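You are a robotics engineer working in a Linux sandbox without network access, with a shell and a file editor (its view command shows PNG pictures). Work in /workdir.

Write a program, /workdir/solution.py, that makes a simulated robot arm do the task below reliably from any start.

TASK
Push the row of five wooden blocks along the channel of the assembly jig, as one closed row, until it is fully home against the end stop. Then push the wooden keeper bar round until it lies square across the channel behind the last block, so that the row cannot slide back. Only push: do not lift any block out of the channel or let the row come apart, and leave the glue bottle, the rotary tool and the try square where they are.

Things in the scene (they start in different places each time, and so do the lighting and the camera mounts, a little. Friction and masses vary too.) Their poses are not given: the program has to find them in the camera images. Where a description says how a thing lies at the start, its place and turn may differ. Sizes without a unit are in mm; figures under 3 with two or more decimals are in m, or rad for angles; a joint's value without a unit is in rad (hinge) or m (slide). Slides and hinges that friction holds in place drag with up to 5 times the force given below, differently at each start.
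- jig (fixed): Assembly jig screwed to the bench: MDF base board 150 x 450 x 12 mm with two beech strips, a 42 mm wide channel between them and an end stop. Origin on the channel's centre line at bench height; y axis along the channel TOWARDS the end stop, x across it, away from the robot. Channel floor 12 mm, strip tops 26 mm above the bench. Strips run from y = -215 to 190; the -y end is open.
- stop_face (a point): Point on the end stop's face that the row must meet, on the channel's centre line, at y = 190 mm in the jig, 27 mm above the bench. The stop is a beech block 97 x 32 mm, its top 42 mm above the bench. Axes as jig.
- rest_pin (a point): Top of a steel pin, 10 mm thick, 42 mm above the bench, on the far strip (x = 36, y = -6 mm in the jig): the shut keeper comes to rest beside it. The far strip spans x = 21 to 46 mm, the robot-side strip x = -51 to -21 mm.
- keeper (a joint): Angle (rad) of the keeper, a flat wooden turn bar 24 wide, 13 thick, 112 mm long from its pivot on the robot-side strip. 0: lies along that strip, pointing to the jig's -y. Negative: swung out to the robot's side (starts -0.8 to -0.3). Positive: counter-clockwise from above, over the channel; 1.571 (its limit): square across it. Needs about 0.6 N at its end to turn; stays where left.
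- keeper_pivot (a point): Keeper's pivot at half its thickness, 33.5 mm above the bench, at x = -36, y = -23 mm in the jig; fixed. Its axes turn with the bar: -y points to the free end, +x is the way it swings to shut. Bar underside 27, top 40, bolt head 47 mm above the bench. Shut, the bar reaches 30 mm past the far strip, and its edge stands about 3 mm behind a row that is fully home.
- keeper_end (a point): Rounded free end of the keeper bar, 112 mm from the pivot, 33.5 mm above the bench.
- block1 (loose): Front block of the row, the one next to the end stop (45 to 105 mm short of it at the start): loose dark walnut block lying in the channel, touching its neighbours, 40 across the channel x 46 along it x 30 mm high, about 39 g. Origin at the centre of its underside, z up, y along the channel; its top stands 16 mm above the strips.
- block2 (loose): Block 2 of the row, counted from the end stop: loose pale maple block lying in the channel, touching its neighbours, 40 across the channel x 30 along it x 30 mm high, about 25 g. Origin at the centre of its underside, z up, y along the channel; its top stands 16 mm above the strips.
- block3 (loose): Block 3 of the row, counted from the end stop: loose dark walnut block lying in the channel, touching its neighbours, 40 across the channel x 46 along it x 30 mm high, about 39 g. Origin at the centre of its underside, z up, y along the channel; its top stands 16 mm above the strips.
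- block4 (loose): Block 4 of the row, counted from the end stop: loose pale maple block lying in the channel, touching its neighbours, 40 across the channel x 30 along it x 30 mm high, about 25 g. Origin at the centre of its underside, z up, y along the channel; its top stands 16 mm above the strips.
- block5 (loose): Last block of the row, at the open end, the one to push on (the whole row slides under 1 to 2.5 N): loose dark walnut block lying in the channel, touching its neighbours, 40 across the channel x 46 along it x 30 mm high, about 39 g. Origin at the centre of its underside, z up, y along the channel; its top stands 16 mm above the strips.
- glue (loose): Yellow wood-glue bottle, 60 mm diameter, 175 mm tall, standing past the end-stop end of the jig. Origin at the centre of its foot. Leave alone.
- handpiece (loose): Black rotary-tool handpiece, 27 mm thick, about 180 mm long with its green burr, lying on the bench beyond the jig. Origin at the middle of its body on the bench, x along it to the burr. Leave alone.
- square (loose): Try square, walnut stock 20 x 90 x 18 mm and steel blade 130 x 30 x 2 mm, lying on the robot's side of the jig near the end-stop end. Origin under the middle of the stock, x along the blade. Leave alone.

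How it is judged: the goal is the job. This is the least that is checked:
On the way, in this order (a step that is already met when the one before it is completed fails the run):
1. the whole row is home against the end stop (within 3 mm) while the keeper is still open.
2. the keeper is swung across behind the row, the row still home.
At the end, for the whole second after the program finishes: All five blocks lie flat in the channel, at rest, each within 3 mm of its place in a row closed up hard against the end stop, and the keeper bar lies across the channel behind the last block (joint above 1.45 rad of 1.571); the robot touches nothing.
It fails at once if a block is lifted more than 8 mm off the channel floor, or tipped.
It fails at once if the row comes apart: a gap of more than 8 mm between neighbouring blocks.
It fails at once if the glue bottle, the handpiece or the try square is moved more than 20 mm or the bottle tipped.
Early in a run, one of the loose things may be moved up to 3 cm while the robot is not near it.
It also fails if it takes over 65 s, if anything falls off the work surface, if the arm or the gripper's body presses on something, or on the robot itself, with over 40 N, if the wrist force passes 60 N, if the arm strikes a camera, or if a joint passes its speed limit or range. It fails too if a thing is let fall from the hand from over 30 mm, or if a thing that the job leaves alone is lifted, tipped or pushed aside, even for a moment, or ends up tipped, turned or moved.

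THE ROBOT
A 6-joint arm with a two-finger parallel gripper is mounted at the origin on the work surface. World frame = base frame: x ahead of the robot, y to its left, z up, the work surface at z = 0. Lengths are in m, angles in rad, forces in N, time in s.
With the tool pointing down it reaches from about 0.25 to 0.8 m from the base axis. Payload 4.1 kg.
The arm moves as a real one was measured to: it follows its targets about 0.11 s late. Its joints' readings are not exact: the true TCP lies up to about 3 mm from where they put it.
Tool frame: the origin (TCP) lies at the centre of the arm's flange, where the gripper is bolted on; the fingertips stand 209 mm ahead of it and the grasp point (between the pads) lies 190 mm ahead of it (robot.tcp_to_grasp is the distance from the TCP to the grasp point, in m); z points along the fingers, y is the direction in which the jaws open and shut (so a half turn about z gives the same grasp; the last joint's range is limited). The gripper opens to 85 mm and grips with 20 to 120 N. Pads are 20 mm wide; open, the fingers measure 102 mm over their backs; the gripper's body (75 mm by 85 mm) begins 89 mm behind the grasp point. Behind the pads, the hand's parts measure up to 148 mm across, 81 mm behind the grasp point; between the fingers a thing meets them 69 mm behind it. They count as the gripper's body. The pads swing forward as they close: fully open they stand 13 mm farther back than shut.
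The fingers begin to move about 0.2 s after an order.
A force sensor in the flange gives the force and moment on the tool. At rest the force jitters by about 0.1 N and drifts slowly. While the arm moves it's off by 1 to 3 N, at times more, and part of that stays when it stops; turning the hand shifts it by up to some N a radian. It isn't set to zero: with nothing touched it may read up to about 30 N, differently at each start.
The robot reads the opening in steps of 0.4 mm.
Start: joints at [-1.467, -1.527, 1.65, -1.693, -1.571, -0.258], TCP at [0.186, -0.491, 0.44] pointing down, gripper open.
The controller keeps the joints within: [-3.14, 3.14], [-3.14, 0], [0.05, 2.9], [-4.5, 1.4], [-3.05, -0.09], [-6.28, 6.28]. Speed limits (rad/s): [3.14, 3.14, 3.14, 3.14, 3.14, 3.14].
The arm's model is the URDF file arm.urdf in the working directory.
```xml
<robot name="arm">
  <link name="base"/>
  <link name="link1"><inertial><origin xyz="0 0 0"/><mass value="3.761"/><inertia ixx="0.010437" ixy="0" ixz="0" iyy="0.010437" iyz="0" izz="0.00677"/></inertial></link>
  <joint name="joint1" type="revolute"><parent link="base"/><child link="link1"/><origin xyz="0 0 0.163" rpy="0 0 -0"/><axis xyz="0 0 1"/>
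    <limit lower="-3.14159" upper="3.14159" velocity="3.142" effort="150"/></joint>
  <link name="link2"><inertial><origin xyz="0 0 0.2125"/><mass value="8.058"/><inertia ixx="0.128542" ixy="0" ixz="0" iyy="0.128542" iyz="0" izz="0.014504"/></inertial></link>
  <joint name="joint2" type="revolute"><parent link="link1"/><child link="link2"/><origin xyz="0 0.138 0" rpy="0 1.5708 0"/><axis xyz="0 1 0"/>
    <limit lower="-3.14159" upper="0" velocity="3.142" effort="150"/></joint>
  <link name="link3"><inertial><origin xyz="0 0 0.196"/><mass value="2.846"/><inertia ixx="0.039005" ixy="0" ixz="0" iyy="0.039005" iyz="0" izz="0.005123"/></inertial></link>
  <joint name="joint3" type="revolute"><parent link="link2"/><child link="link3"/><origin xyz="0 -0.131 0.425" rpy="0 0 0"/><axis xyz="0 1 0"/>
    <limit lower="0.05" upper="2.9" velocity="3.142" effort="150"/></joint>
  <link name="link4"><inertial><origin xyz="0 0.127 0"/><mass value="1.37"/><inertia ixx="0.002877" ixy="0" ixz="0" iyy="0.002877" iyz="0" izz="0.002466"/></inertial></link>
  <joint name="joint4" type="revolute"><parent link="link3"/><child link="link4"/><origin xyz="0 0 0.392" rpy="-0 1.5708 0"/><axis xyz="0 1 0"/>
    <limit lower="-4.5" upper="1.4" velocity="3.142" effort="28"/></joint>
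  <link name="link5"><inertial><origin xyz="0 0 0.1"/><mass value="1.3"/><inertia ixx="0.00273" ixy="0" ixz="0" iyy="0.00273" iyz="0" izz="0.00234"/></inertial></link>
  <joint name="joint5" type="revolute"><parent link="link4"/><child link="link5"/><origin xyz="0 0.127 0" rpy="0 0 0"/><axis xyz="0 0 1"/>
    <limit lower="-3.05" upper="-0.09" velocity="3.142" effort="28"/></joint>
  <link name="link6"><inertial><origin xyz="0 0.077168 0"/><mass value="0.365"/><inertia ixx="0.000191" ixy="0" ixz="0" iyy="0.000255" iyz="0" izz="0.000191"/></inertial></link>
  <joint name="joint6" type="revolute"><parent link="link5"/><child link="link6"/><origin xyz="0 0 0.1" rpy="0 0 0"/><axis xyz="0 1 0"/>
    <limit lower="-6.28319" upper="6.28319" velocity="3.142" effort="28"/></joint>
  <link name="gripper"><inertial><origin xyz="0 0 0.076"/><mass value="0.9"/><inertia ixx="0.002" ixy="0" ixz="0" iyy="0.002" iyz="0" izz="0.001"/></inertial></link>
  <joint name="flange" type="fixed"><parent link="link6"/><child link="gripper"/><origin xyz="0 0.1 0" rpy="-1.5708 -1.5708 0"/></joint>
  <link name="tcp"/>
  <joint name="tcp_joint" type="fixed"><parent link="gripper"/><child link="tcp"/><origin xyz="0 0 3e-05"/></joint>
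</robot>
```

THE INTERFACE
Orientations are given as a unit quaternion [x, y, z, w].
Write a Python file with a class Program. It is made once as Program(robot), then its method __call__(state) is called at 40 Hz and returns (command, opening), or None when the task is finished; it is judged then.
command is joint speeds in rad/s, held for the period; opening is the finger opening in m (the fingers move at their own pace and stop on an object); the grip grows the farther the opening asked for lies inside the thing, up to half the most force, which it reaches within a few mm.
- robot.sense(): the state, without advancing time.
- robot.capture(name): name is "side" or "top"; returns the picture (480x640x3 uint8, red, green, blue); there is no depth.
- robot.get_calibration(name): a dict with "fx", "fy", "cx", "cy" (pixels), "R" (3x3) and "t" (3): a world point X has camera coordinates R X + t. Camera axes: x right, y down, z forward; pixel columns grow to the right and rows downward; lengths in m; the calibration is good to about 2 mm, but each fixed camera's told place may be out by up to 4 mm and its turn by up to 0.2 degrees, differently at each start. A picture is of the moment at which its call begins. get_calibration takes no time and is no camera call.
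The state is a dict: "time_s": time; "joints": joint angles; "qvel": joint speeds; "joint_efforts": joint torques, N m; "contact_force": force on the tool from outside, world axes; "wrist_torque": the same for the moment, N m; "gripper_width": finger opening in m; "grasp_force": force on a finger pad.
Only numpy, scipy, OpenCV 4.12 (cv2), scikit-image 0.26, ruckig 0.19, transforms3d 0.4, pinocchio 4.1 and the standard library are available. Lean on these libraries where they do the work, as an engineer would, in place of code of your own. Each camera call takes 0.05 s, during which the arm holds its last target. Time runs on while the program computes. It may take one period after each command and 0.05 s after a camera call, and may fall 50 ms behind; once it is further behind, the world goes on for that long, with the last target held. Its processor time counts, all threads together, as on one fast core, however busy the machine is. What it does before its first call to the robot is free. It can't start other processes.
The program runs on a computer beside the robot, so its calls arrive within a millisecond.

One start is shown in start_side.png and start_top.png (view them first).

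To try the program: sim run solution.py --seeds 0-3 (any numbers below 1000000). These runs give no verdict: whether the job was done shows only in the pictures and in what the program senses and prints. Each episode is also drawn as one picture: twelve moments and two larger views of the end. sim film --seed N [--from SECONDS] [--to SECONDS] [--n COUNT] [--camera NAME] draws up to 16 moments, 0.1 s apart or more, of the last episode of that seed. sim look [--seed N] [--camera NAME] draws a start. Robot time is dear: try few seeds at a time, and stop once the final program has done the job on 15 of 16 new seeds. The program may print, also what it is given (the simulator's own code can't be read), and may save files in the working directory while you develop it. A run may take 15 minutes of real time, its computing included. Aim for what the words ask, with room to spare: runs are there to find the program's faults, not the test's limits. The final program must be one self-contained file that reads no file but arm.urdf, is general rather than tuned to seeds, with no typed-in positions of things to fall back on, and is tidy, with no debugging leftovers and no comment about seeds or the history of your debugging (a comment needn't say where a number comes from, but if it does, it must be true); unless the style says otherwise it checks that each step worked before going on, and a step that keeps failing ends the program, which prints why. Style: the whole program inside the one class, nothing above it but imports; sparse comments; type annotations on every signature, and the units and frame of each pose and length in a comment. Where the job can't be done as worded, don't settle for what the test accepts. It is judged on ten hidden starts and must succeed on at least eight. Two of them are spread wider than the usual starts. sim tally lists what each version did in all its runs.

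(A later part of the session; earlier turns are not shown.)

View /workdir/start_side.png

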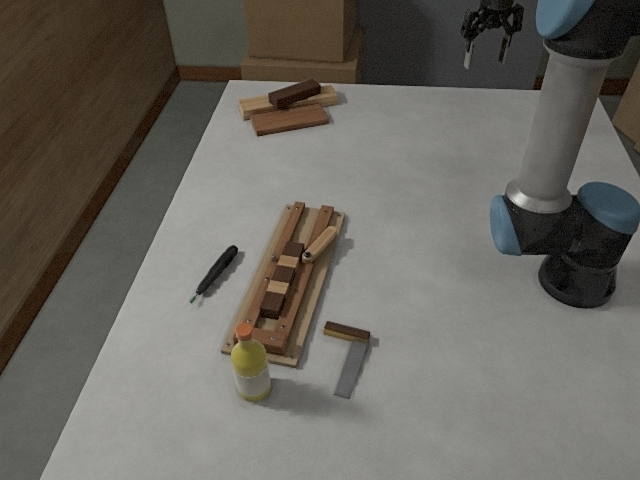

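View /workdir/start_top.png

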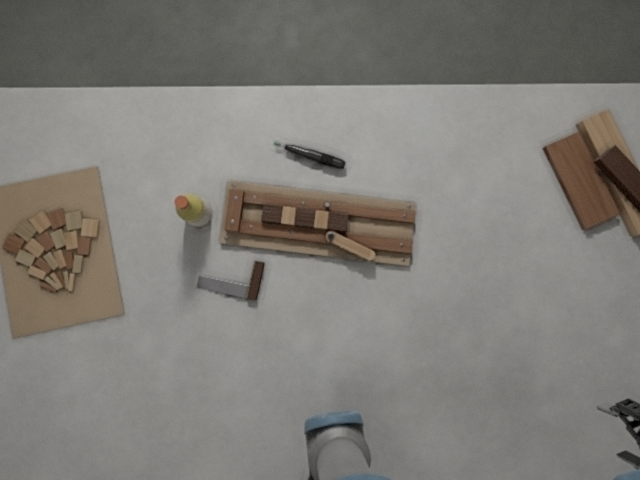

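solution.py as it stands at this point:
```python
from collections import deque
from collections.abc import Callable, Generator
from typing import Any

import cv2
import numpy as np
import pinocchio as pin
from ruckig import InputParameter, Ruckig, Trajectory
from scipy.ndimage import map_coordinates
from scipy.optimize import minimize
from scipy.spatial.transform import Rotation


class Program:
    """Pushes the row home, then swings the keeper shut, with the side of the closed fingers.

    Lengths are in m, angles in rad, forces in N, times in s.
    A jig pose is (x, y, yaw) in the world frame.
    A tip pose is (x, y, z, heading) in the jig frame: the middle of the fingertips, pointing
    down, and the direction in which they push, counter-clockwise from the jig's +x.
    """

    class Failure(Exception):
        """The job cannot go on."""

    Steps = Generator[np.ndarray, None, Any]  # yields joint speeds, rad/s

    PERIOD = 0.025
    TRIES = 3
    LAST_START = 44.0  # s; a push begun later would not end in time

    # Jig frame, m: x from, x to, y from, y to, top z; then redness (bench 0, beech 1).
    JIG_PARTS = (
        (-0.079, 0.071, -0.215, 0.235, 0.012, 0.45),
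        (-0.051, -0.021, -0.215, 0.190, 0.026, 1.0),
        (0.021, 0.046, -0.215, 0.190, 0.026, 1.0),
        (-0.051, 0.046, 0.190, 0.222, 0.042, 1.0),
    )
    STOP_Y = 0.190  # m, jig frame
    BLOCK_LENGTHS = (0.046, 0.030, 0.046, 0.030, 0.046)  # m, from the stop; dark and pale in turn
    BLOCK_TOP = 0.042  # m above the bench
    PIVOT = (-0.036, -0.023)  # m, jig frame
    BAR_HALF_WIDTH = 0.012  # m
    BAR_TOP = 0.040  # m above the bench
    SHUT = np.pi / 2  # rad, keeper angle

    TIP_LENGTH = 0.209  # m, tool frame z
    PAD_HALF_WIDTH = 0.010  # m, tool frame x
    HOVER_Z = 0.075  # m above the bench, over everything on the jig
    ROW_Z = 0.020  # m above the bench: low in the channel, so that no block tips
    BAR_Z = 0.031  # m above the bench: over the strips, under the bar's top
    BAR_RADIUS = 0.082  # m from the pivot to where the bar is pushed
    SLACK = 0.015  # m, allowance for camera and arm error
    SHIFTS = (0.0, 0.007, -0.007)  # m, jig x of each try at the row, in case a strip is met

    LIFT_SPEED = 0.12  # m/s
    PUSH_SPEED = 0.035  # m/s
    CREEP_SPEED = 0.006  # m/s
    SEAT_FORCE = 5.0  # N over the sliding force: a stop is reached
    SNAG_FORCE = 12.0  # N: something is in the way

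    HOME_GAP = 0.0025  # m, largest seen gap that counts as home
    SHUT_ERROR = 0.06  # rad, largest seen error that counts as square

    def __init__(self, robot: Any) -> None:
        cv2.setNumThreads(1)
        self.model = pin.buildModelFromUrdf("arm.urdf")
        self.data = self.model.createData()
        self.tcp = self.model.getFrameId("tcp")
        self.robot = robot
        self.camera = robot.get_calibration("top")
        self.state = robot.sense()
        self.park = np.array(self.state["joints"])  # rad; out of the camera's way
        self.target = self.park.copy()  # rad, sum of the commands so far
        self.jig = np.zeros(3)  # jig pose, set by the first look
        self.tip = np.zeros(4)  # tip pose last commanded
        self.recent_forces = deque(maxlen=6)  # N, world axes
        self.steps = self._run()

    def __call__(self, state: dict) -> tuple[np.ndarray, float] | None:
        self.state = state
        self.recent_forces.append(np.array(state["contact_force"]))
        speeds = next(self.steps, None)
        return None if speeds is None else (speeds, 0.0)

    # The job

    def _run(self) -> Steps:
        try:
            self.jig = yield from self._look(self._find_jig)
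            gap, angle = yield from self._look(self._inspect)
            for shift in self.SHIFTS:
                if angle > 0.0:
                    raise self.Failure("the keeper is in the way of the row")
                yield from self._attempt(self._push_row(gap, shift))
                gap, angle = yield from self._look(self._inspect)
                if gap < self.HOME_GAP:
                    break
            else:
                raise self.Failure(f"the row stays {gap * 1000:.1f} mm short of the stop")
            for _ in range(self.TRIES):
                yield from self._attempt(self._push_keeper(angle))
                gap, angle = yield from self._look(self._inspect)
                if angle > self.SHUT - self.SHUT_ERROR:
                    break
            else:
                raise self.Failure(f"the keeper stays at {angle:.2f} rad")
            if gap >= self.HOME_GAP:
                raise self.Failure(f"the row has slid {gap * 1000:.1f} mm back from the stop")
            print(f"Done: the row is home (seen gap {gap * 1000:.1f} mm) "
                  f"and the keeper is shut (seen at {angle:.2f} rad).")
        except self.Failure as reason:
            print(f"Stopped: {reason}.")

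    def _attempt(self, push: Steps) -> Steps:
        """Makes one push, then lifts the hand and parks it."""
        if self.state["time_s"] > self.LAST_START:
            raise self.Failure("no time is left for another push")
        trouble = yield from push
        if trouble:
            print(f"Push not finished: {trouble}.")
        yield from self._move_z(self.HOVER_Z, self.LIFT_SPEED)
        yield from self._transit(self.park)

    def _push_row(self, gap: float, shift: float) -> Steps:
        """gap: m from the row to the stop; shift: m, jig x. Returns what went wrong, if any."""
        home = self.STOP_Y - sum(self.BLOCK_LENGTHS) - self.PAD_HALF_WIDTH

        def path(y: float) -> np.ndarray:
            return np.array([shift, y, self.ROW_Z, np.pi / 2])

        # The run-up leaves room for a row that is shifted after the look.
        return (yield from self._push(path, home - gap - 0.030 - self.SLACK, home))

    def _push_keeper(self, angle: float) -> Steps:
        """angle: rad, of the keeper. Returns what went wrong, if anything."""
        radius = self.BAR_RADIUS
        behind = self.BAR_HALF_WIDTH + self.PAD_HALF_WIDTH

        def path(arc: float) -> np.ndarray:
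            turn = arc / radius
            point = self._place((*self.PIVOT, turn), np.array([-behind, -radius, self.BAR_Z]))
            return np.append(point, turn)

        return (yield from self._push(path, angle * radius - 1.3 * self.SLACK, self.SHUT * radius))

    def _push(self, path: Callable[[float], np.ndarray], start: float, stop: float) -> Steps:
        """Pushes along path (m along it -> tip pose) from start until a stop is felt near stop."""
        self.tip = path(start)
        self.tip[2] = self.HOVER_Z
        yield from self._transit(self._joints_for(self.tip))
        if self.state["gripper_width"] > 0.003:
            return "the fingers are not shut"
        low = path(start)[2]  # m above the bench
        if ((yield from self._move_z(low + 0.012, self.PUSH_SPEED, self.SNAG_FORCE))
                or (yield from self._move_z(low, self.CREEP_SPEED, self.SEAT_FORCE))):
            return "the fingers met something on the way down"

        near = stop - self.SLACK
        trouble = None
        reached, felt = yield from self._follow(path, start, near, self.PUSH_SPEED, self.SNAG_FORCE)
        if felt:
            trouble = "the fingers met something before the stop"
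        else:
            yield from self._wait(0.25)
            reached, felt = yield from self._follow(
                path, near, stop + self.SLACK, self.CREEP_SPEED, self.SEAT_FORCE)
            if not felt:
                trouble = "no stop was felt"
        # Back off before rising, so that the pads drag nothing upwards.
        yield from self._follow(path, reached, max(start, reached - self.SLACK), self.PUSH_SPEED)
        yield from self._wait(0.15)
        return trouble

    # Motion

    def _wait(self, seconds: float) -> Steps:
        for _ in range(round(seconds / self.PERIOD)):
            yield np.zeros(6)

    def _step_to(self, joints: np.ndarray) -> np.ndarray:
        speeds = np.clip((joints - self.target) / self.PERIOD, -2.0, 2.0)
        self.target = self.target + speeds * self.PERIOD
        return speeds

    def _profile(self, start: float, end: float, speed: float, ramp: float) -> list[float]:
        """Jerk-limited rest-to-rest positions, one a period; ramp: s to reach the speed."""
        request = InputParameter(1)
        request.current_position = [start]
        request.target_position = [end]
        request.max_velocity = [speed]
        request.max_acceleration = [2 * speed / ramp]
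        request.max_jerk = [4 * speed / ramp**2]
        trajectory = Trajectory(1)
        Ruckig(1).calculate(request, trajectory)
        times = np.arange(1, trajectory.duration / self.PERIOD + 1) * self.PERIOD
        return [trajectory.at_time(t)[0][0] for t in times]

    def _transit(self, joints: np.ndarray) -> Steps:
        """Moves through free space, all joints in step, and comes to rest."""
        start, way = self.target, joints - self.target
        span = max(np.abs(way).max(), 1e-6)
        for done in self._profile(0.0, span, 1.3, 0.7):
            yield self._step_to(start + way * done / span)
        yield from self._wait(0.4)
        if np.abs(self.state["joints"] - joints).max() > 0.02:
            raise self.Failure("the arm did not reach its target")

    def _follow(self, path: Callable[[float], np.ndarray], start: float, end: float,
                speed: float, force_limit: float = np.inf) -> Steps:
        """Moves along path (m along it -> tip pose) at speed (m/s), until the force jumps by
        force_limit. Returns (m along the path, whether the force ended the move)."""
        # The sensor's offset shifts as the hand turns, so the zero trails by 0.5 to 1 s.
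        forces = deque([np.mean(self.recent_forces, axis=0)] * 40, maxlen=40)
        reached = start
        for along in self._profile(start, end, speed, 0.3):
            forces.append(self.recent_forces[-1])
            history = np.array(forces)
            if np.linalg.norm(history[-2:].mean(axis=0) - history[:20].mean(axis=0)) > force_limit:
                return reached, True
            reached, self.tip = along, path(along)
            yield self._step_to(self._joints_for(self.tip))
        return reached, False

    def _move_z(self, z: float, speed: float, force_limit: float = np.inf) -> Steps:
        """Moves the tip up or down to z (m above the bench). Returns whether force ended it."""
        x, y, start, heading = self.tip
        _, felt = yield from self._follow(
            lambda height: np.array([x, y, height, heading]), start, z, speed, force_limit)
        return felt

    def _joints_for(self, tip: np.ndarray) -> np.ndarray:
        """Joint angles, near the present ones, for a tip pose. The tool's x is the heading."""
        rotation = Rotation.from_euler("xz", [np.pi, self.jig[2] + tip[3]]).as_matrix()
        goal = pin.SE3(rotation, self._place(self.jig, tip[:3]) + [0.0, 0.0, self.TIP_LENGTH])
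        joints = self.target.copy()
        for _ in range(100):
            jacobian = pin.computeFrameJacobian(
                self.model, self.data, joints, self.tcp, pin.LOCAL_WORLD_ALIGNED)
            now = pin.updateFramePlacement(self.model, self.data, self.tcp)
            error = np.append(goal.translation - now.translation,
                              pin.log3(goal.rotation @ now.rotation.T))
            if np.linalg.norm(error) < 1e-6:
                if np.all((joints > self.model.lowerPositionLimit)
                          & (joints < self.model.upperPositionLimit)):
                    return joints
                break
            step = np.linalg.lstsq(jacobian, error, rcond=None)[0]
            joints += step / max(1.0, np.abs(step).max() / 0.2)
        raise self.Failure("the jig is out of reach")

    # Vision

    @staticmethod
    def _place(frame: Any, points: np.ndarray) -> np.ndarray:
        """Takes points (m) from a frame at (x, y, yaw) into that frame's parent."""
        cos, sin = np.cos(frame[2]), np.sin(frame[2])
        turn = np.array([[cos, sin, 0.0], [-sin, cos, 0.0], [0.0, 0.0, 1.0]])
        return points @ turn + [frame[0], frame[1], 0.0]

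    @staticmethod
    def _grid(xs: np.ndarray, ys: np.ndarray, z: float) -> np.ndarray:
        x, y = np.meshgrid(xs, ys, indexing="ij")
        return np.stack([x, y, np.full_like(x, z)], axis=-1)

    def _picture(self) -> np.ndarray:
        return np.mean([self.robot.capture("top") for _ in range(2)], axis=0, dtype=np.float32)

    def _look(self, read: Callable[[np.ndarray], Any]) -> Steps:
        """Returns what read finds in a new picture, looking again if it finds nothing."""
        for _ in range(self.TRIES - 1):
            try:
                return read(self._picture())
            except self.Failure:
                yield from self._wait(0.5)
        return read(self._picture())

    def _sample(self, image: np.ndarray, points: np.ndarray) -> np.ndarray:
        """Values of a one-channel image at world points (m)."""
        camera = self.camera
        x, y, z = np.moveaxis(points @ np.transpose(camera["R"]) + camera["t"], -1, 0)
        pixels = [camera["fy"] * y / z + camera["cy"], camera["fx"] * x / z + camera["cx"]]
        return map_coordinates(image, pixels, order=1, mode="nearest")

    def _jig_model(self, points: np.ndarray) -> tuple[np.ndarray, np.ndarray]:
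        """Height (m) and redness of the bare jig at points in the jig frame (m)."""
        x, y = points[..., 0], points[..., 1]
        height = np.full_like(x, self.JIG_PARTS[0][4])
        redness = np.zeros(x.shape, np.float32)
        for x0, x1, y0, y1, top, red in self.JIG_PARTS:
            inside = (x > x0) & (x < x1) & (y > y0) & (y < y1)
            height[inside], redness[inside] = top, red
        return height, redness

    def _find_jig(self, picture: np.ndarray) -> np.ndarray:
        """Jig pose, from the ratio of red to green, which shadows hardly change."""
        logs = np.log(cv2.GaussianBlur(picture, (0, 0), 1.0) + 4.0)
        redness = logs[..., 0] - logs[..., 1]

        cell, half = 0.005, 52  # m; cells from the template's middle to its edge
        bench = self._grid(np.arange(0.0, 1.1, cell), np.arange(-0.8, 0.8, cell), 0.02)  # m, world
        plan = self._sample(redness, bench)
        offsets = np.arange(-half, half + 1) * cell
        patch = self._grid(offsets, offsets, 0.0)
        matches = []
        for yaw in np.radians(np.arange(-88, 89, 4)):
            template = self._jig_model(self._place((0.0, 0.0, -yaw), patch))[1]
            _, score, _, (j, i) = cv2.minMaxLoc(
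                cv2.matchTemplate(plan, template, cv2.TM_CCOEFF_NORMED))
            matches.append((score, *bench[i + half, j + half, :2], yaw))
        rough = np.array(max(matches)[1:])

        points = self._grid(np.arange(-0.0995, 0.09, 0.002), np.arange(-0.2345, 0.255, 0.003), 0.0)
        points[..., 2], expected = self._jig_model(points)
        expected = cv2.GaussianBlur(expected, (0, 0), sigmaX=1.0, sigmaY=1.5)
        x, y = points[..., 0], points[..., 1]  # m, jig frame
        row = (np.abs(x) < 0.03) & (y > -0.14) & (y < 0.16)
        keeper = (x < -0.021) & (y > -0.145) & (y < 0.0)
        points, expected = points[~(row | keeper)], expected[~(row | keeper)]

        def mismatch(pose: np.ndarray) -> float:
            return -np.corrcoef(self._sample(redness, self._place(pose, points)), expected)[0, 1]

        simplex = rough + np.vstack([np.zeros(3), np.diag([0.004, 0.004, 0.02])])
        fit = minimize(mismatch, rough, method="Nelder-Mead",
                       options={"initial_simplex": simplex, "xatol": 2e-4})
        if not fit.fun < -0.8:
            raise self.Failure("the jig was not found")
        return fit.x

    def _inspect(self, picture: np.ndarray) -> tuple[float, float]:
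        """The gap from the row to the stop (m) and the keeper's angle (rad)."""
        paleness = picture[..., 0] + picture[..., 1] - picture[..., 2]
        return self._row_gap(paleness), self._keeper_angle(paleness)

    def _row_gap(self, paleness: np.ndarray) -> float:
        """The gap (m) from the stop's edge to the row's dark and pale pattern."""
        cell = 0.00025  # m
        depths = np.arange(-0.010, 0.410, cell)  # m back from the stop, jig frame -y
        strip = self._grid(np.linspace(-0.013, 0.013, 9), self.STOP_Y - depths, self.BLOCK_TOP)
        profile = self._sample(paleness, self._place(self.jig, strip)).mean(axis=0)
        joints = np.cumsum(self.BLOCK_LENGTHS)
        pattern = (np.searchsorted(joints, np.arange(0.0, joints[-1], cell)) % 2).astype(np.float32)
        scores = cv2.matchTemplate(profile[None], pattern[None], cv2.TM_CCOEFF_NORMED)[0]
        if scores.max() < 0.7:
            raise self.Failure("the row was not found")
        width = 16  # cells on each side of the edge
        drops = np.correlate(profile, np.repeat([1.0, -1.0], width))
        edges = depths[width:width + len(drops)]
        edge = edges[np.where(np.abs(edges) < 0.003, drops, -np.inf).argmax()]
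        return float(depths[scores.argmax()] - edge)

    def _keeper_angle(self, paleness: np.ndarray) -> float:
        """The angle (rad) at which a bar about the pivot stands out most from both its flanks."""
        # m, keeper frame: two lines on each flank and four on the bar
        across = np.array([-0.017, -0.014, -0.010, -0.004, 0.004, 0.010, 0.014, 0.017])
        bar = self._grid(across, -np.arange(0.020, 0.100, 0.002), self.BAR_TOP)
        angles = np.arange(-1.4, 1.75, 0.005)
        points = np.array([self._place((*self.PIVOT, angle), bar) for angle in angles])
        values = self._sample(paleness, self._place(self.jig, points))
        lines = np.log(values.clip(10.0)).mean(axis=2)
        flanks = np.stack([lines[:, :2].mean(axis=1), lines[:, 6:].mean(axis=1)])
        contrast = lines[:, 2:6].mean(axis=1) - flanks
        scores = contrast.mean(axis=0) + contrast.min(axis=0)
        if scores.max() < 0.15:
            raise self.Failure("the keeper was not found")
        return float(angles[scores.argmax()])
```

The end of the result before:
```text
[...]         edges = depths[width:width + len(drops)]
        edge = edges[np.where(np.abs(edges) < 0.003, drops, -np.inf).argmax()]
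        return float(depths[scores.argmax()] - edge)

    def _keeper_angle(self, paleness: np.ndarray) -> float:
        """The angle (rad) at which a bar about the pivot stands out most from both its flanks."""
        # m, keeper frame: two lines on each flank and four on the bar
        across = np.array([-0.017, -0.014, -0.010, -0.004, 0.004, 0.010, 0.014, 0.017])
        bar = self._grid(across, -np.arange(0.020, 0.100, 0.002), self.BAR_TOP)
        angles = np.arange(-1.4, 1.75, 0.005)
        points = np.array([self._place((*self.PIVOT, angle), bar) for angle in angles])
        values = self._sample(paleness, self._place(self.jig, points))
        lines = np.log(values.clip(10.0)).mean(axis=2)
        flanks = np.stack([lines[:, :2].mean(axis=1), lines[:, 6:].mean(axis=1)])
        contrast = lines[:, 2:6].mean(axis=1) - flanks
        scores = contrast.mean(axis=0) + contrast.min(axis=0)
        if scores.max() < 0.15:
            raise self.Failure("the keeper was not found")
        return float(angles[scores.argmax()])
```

```bash
cd /workdir; sed -i 's/Returns what went wrong, if any\."""/Returns any trouble met."""/; s/Returns what went wrong, if anything\."""/Returns any trouble met."""/; s/^    PERIOD = 0.025$/    PERIOD = 0.025  # s/' solution.py; sim run solution.py --seeds 100-103
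```

```text
seed 100: ran (39.37 s, 0.57 s of it while the program computed)
  peaks (forces smoothed over 0.04 s; joint_speed as a share of its limit): {'wrist_N': 9.24, 'joint_speed': 0.41}
  printed:
    Done: the row is home (seen gap 1.0 mm) and the keeper is shut (seen at 1.59 rad).
seed 101: ran (37.38 s, 0.43 s of it while the program computed)
  peaks (forces smoothed over 0.04 s; joint_speed as a share of its limit): {'wrist_N': 7.96, 'joint_speed': 0.41}
  printed:
    Done: the row is home (seen gap 0.3 mm) and the keeper is shut (seen at 1.59 rad).
seed 102: ran (36.28 s, 0.41 s of it while the program computed)
  peaks (forces smoothed over 0.04 s; joint_speed as a share of its limit): {'wrist_N': 8.56, 'joint_speed': 0.41}
  printed:
    Done: the row is home (seen gap 0.8 mm) and the keeper is shut (seen at 1.58 rad).
seed 103: ran (36.69 s, 0.44 s of it while the program computed)
  peaks (forces smoothed over 0.04 s; joint_speed as a share of its limit): {'wrist_N': 9.5, 'joint_speed': 0.41}
  printed:
    Done: the row is home (seen gap 0.0 mm) and the keeper is shut (seen at 1.56 rad).
seed 100 drawn, picture: /workdir/pics/film_42_100.png
seed 101 drawn, picture: /workdir/pics/film_42_101.png
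seed 102 drawn, picture: /workdir/pics/film_42_102.png
seed 103 drawn, picture: /workdir/pics/film_42_103.png
4 run
```

View /workdir/pics/film_42_100.png

```bash
cd /workdir; sim film --seed 101 --from 6 --to 15 --n 6 --camera side
```

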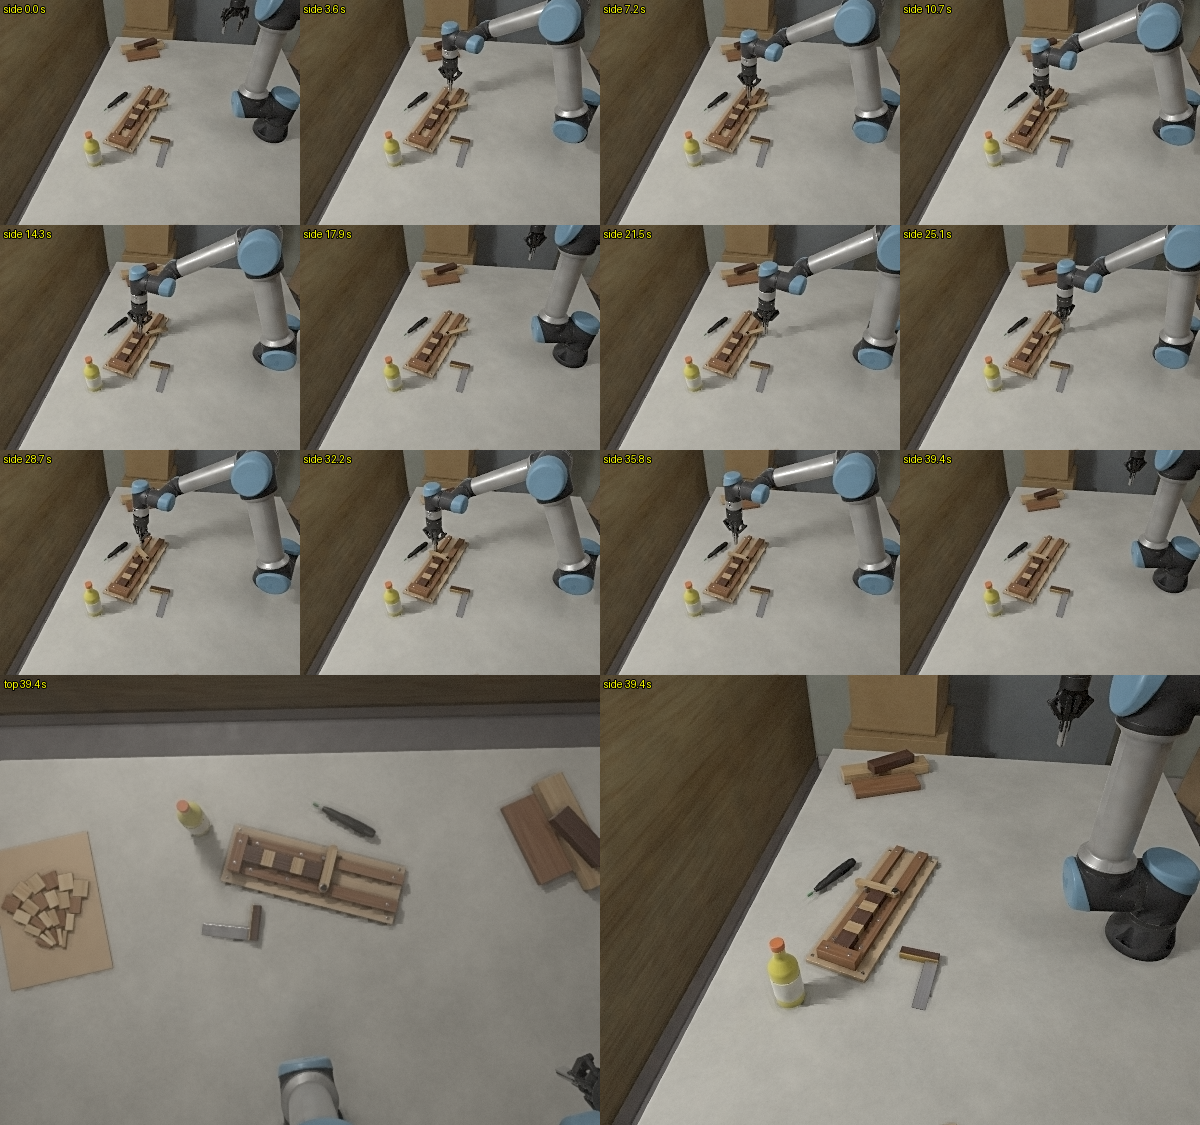

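```text
picture: /workdir/pics/part_1_101.png
```

```bash
cd /workdir; sim run solution.py --seeds 104-109 | grep -v "printed:"
```

View /workdir/pics/part_1_101.png

```text
seed 104: ran (36.68 s, 0.88 s of it while the program computed)
  peaks (forces smoothed over 0.04 s; joint_speed as a share of its limit): {'wrist_N': 8.65, 'joint_speed': 0.41}
    Done: the row is home (seen gap 1.0 mm) and the keeper is shut (seen at 1.58 rad).
seed 105: ran (36.33 s, 0.7 s of it while the program computed)
  peaks (forces smoothed over 0.04 s; joint_speed as a share of its limit): {'wrist_N': 8.9, 'joint_speed': 0.41}
    Done: the row is home (seen gap 0.0 mm) and the keeper is shut (seen at 1.56 rad).
seed 106: ran (38.34 s, 0.62 s of it while the program computed)
  peaks (forces smoothed over 0.04 s; joint_speed as a share of its limit): {'wrist_N': 8.64, 'joint_speed': 0.41}
    Done: the row is home (seen gap 0.3 mm) and the keeper is shut (seen at 1.55 rad).
seed 107: ran (39.83 s, 0.28 s of it while the program computed)
  peaks (forces smoothed over 0.04 s; joint_speed as a share of its limit): {'wrist_N': 9.78, 'joint_speed': 0.41}
    Done: the row is home (seen gap 0.0 mm) and the keeper is shut (seen at 1.60 rad).
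seed 108: ran (38.35 s, 0.47 s of it while the program computed)
  peaks (forces smoothed over 0.04 s; joint_speed as a share of its limit): {'wrist_N': 10.31, 'joint_speed': 0.41}
    Done: the row is home (seen gap 0.8 mm) and the keeper is shut (seen at 1.57 rad).
seed 109: ran (40.03 s)
  peaks (forces smoothed over 0.04 s; joint_speed as a share of its limit): {'wrist_N': 8.55, 'joint_speed': 0.41}
    Done: the row is home (seen gap 0.8 mm) and the keeper is shut (seen at 1.56 rad).
seed 104 drawn, picture: /workdir/pics/film_48_104.png
seed 105 drawn, picture: /workdir/pics/film_48_105.png
seed 106 drawn, picture: /workdir/pics/film_48_106.png
seed 107 drawn, picture: /workdir/pics/film_48_107.png
seed 108 drawn, picture: /workdir/pics/film_48_108.png
seed 109 drawn, picture: /workdir/pics/film_48_109.png
6 run
```

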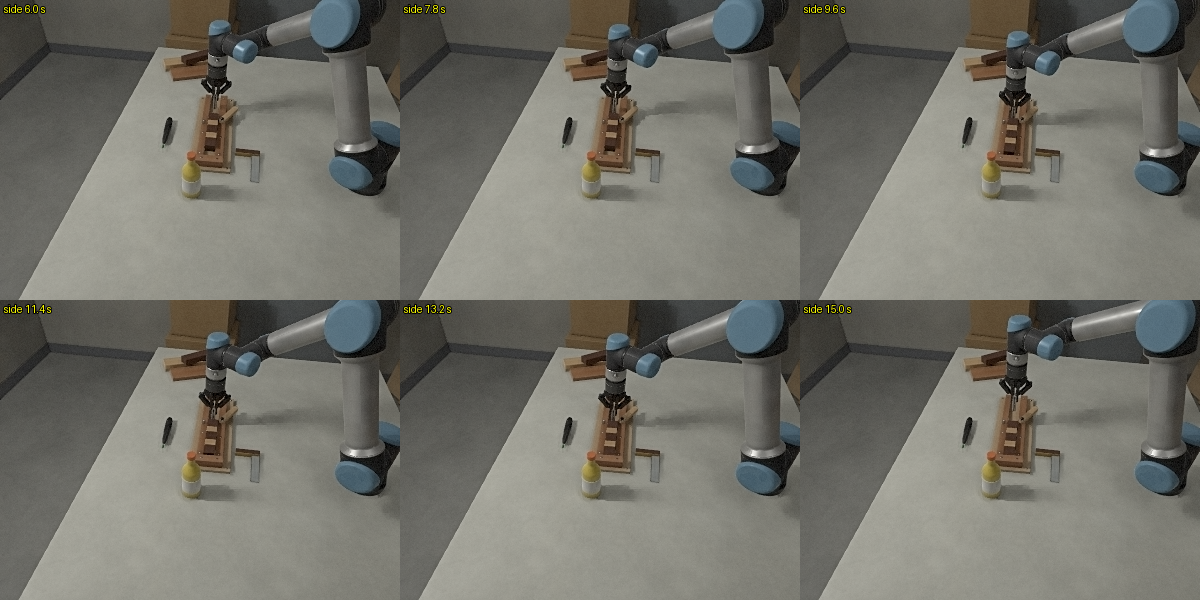

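```bash
cd /workdir; sim run solution.py --seeds 110-115 | grep -v -E "printed:|drawn"; python - <<'E'
import cv2,glob,numpy as np
o=[];q=[]
for s in range(100,116):
    im=cv2.imread(glob.glob(f'pics/film_*_{s}.png')[0])
    t=cv2.resize(im[775:1005,120:480],None,fx=1.35,fy=1.35,interpolation=cv2.INTER_CUBIC);cv2.putText(t,str(s),(5,20),0,.6,(0,255,255),2);o.append(t)
    a=im[60:225,50:220].astype('f4');b=im[510:675,950:1120].astype('f4')
    q.append(cv2.resize(np.clip(np.abs(a-b)*4,0,255).astype('u1'),None,fx=1.4,fy=1.4))
cv2.imwrite('pics/ends.png',np.vstack([np.hstack(o[i:i+4]) for i in range(0,16,4)]))
cv2.imwrite('pics/diff.png',np.vstack([np.hstack(q[i:i+4]) for i in range(0,16,4)]))
E
sim tally solution.py
```

View /workdir/pics/ends.png

View /workdir/pics/diff.png

```text
seed 110: ran (37.25 s, 0.23 s of it while the program computed)
  peaks (forces smoothed over 0.04 s; joint_speed as a share of its limit): {'wrist_N': 9.36, 'joint_speed': 0.41}
    Done: the row is home (seen gap 0.5 mm) and the keeper is shut (seen at 1.58 rad).
seed 111: ran (41.26 s, 0.31 s of it while the program computed)
  peaks (forces smoothed over 0.04 s; joint_speed as a share of its limit): {'wrist_N': 9.54, 'joint_speed': 0.41}
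    Done: the row is home (seen gap 0.5 mm) and the keeper is shut (seen at 1.59 rad).
seed 112: ran (36.06 s, 0.18 s of it while the program computed)
  peaks (forces smoothed over 0.04 s; joint_speed as a share of its limit): {'wrist_N': 9.02, 'joint_speed': 0.41}
    Done: the row is home (seen gap 0.8 mm) and the keeper is shut (seen at 1.60 rad).
seed 113: ran (35.71 s, 0.13 s of it while the program computed)
  peaks (forces smoothed over 0.04 s; joint_speed as a share of its limit): {'wrist_N': 9.57, 'joint_speed': 0.41}
    Done: the row is home (seen gap 0.8 mm) and the keeper is shut (seen at 1.57 rad).
seed 114: ran (39.41 s, 0.06 s of it while the program computed)
  peaks (forces smoothed over 0.04 s; joint_speed as a share of its limit): {'wrist_N': 9.88, 'joint_speed': 0.41}
    Done: the row is home (seen gap 0.3 mm) and the keeper is shut (seen at 1.55 rad).
seed 115: ran (38.78 s, 0.41 s of it while the program computed)
  peaks (forces smoothed over 0.04 s; joint_speed as a share of its limit): {'wrist_N': 10.01, 'joint_speed': 0.41}
    Done: the row is home (seen gap 0.5 mm) and the keeper is shut (seen at 1.58 rad).
6 run
version 1, grab.py: 8 runs, on seeds 0-7; peak wrist force 0 N, highest fall 0 mm, largest shift of a thing to be left alone 0 mm
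version 2, dev.py: 1 runs, on seeds 0; peak wrist force 7 N, highest fall 0 mm, largest shift of a thing to be left alone 0 mm
version 3, dev.py: 4 runs, on seeds 1-4; peak wrist force 11 N, highest fall 0 mm, largest shift of a thing to be left alone 0 mm
version 4, probe.py: 4 runs, on seeds 3-6; peak wrist force 15 N, highest fall 0 mm, largest shift of a thing to be left alone 0 mm
version 5, grab.py: 20 runs, on seeds 20-39; peak wrist force 0 N, highest fall 0 mm, largest shift of a thing to be left alone 0 mm
version 6, inject.py: 1 runs, on seeds 6; peak wrist force 9 N, highest fall 0 mm, largest shift of a thing to be left alone 0 mm
version 7, solution.py as it stands: 16 runs, on seeds 100-115; peak wrist force 10 N, highest fall 0 mm, largest shift of a thing to be left alone 0 mm
```

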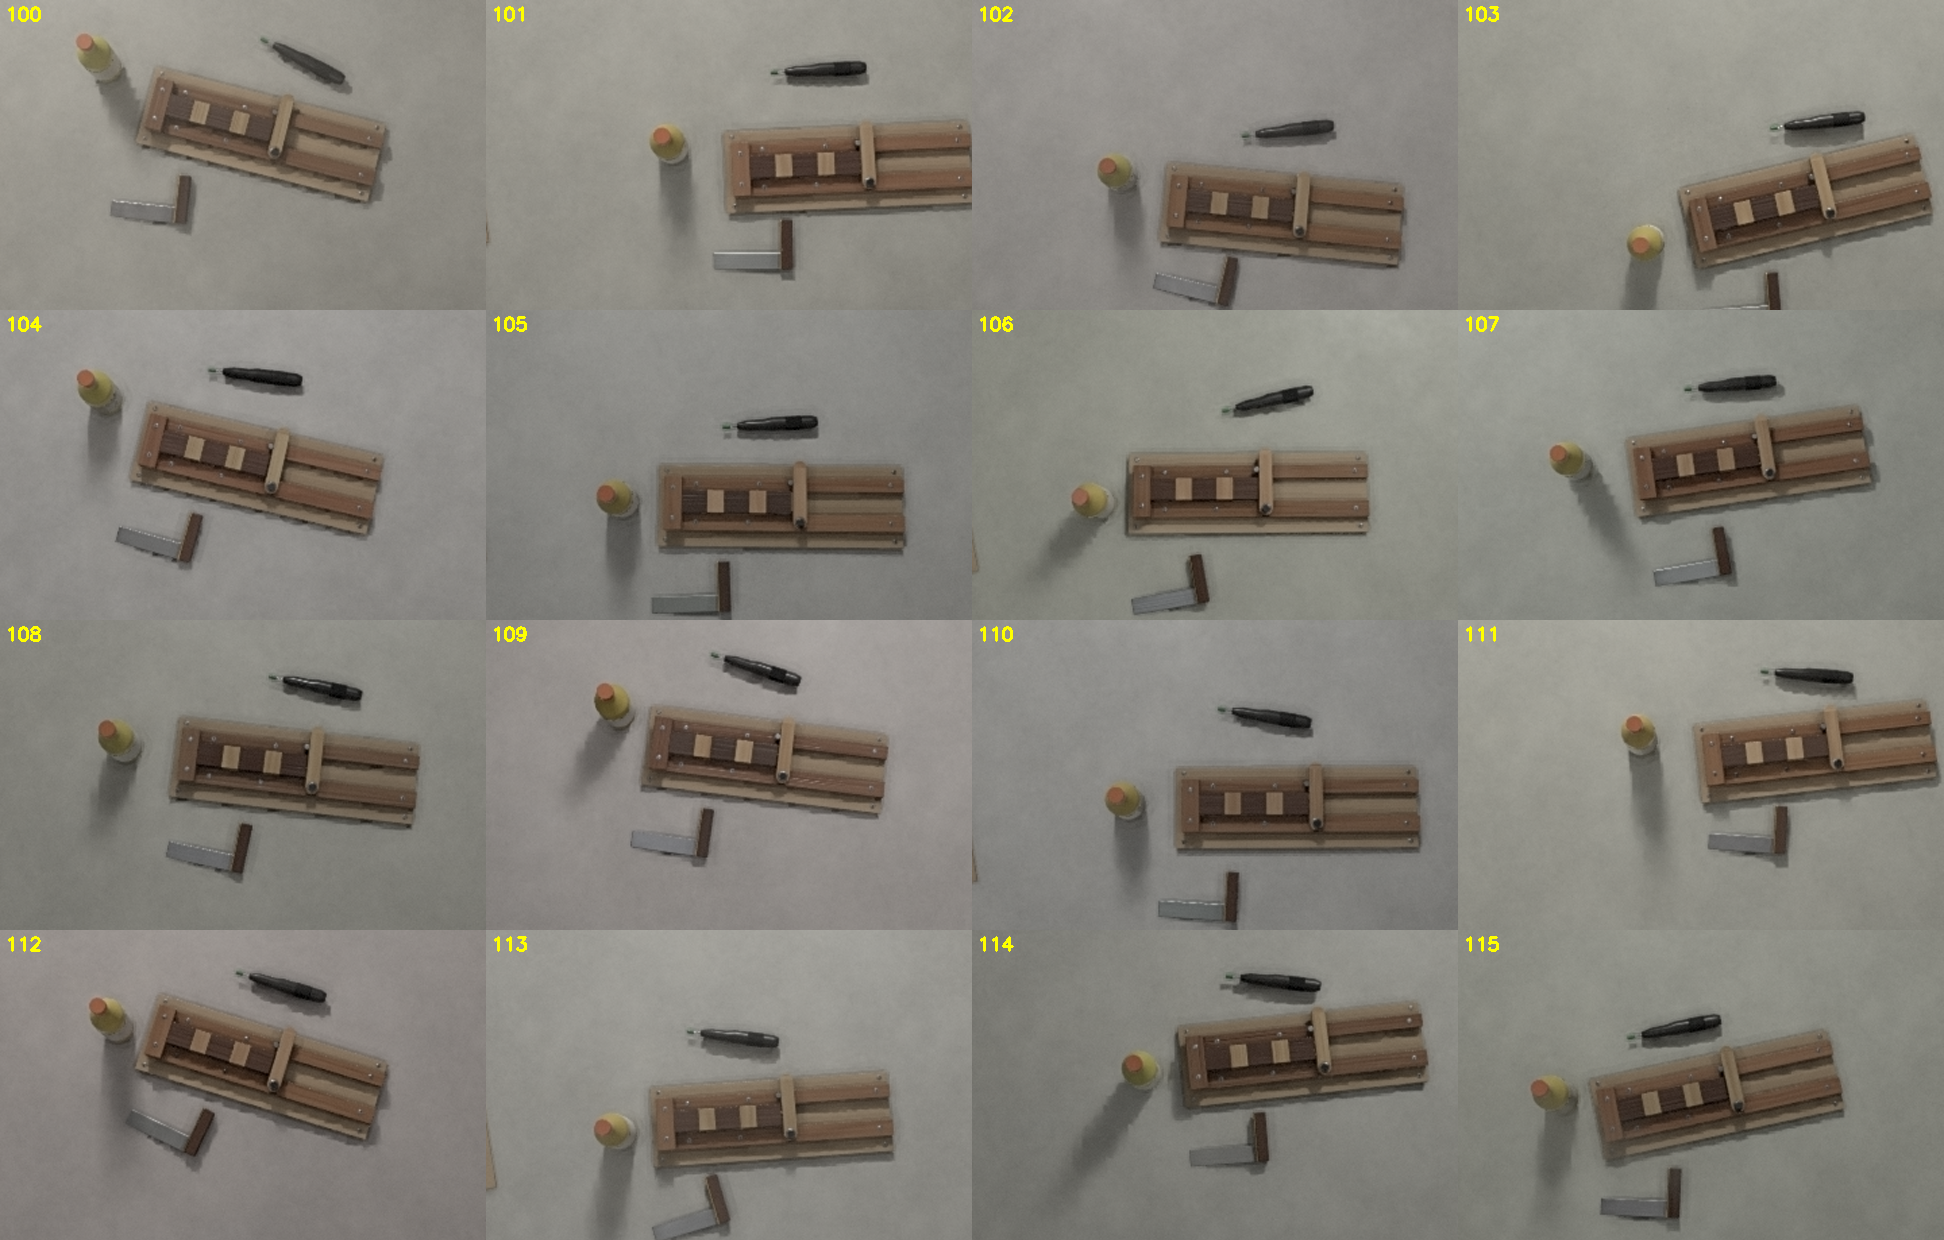

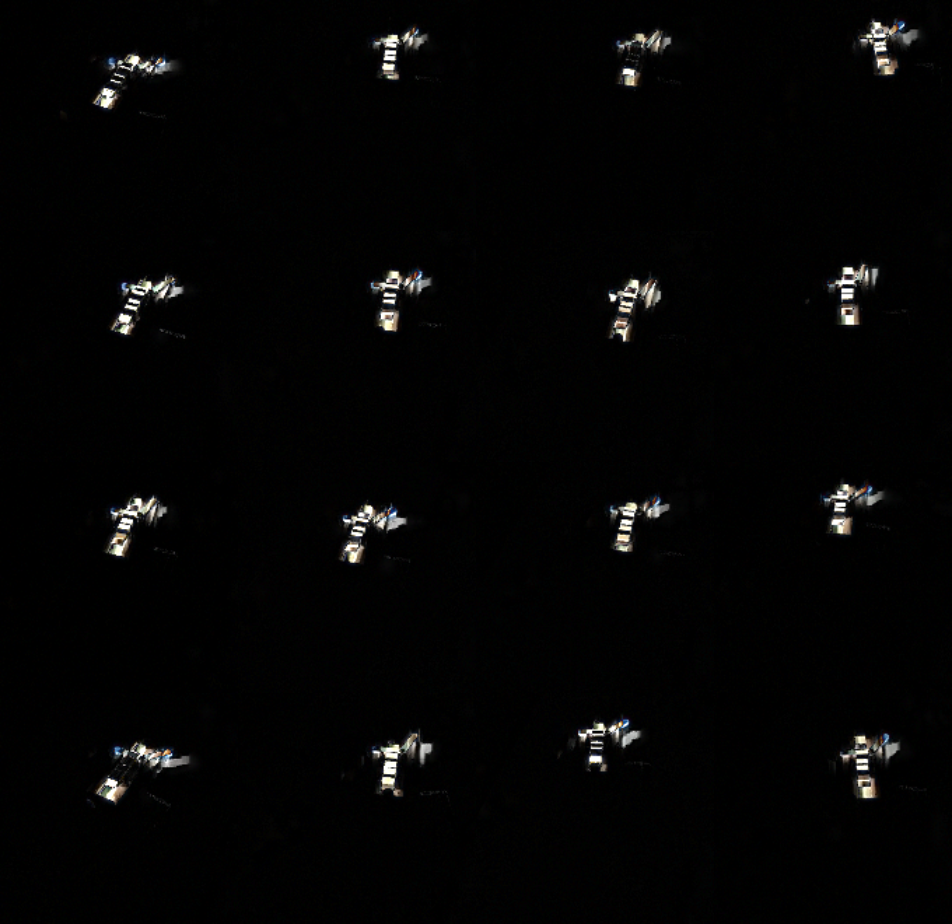

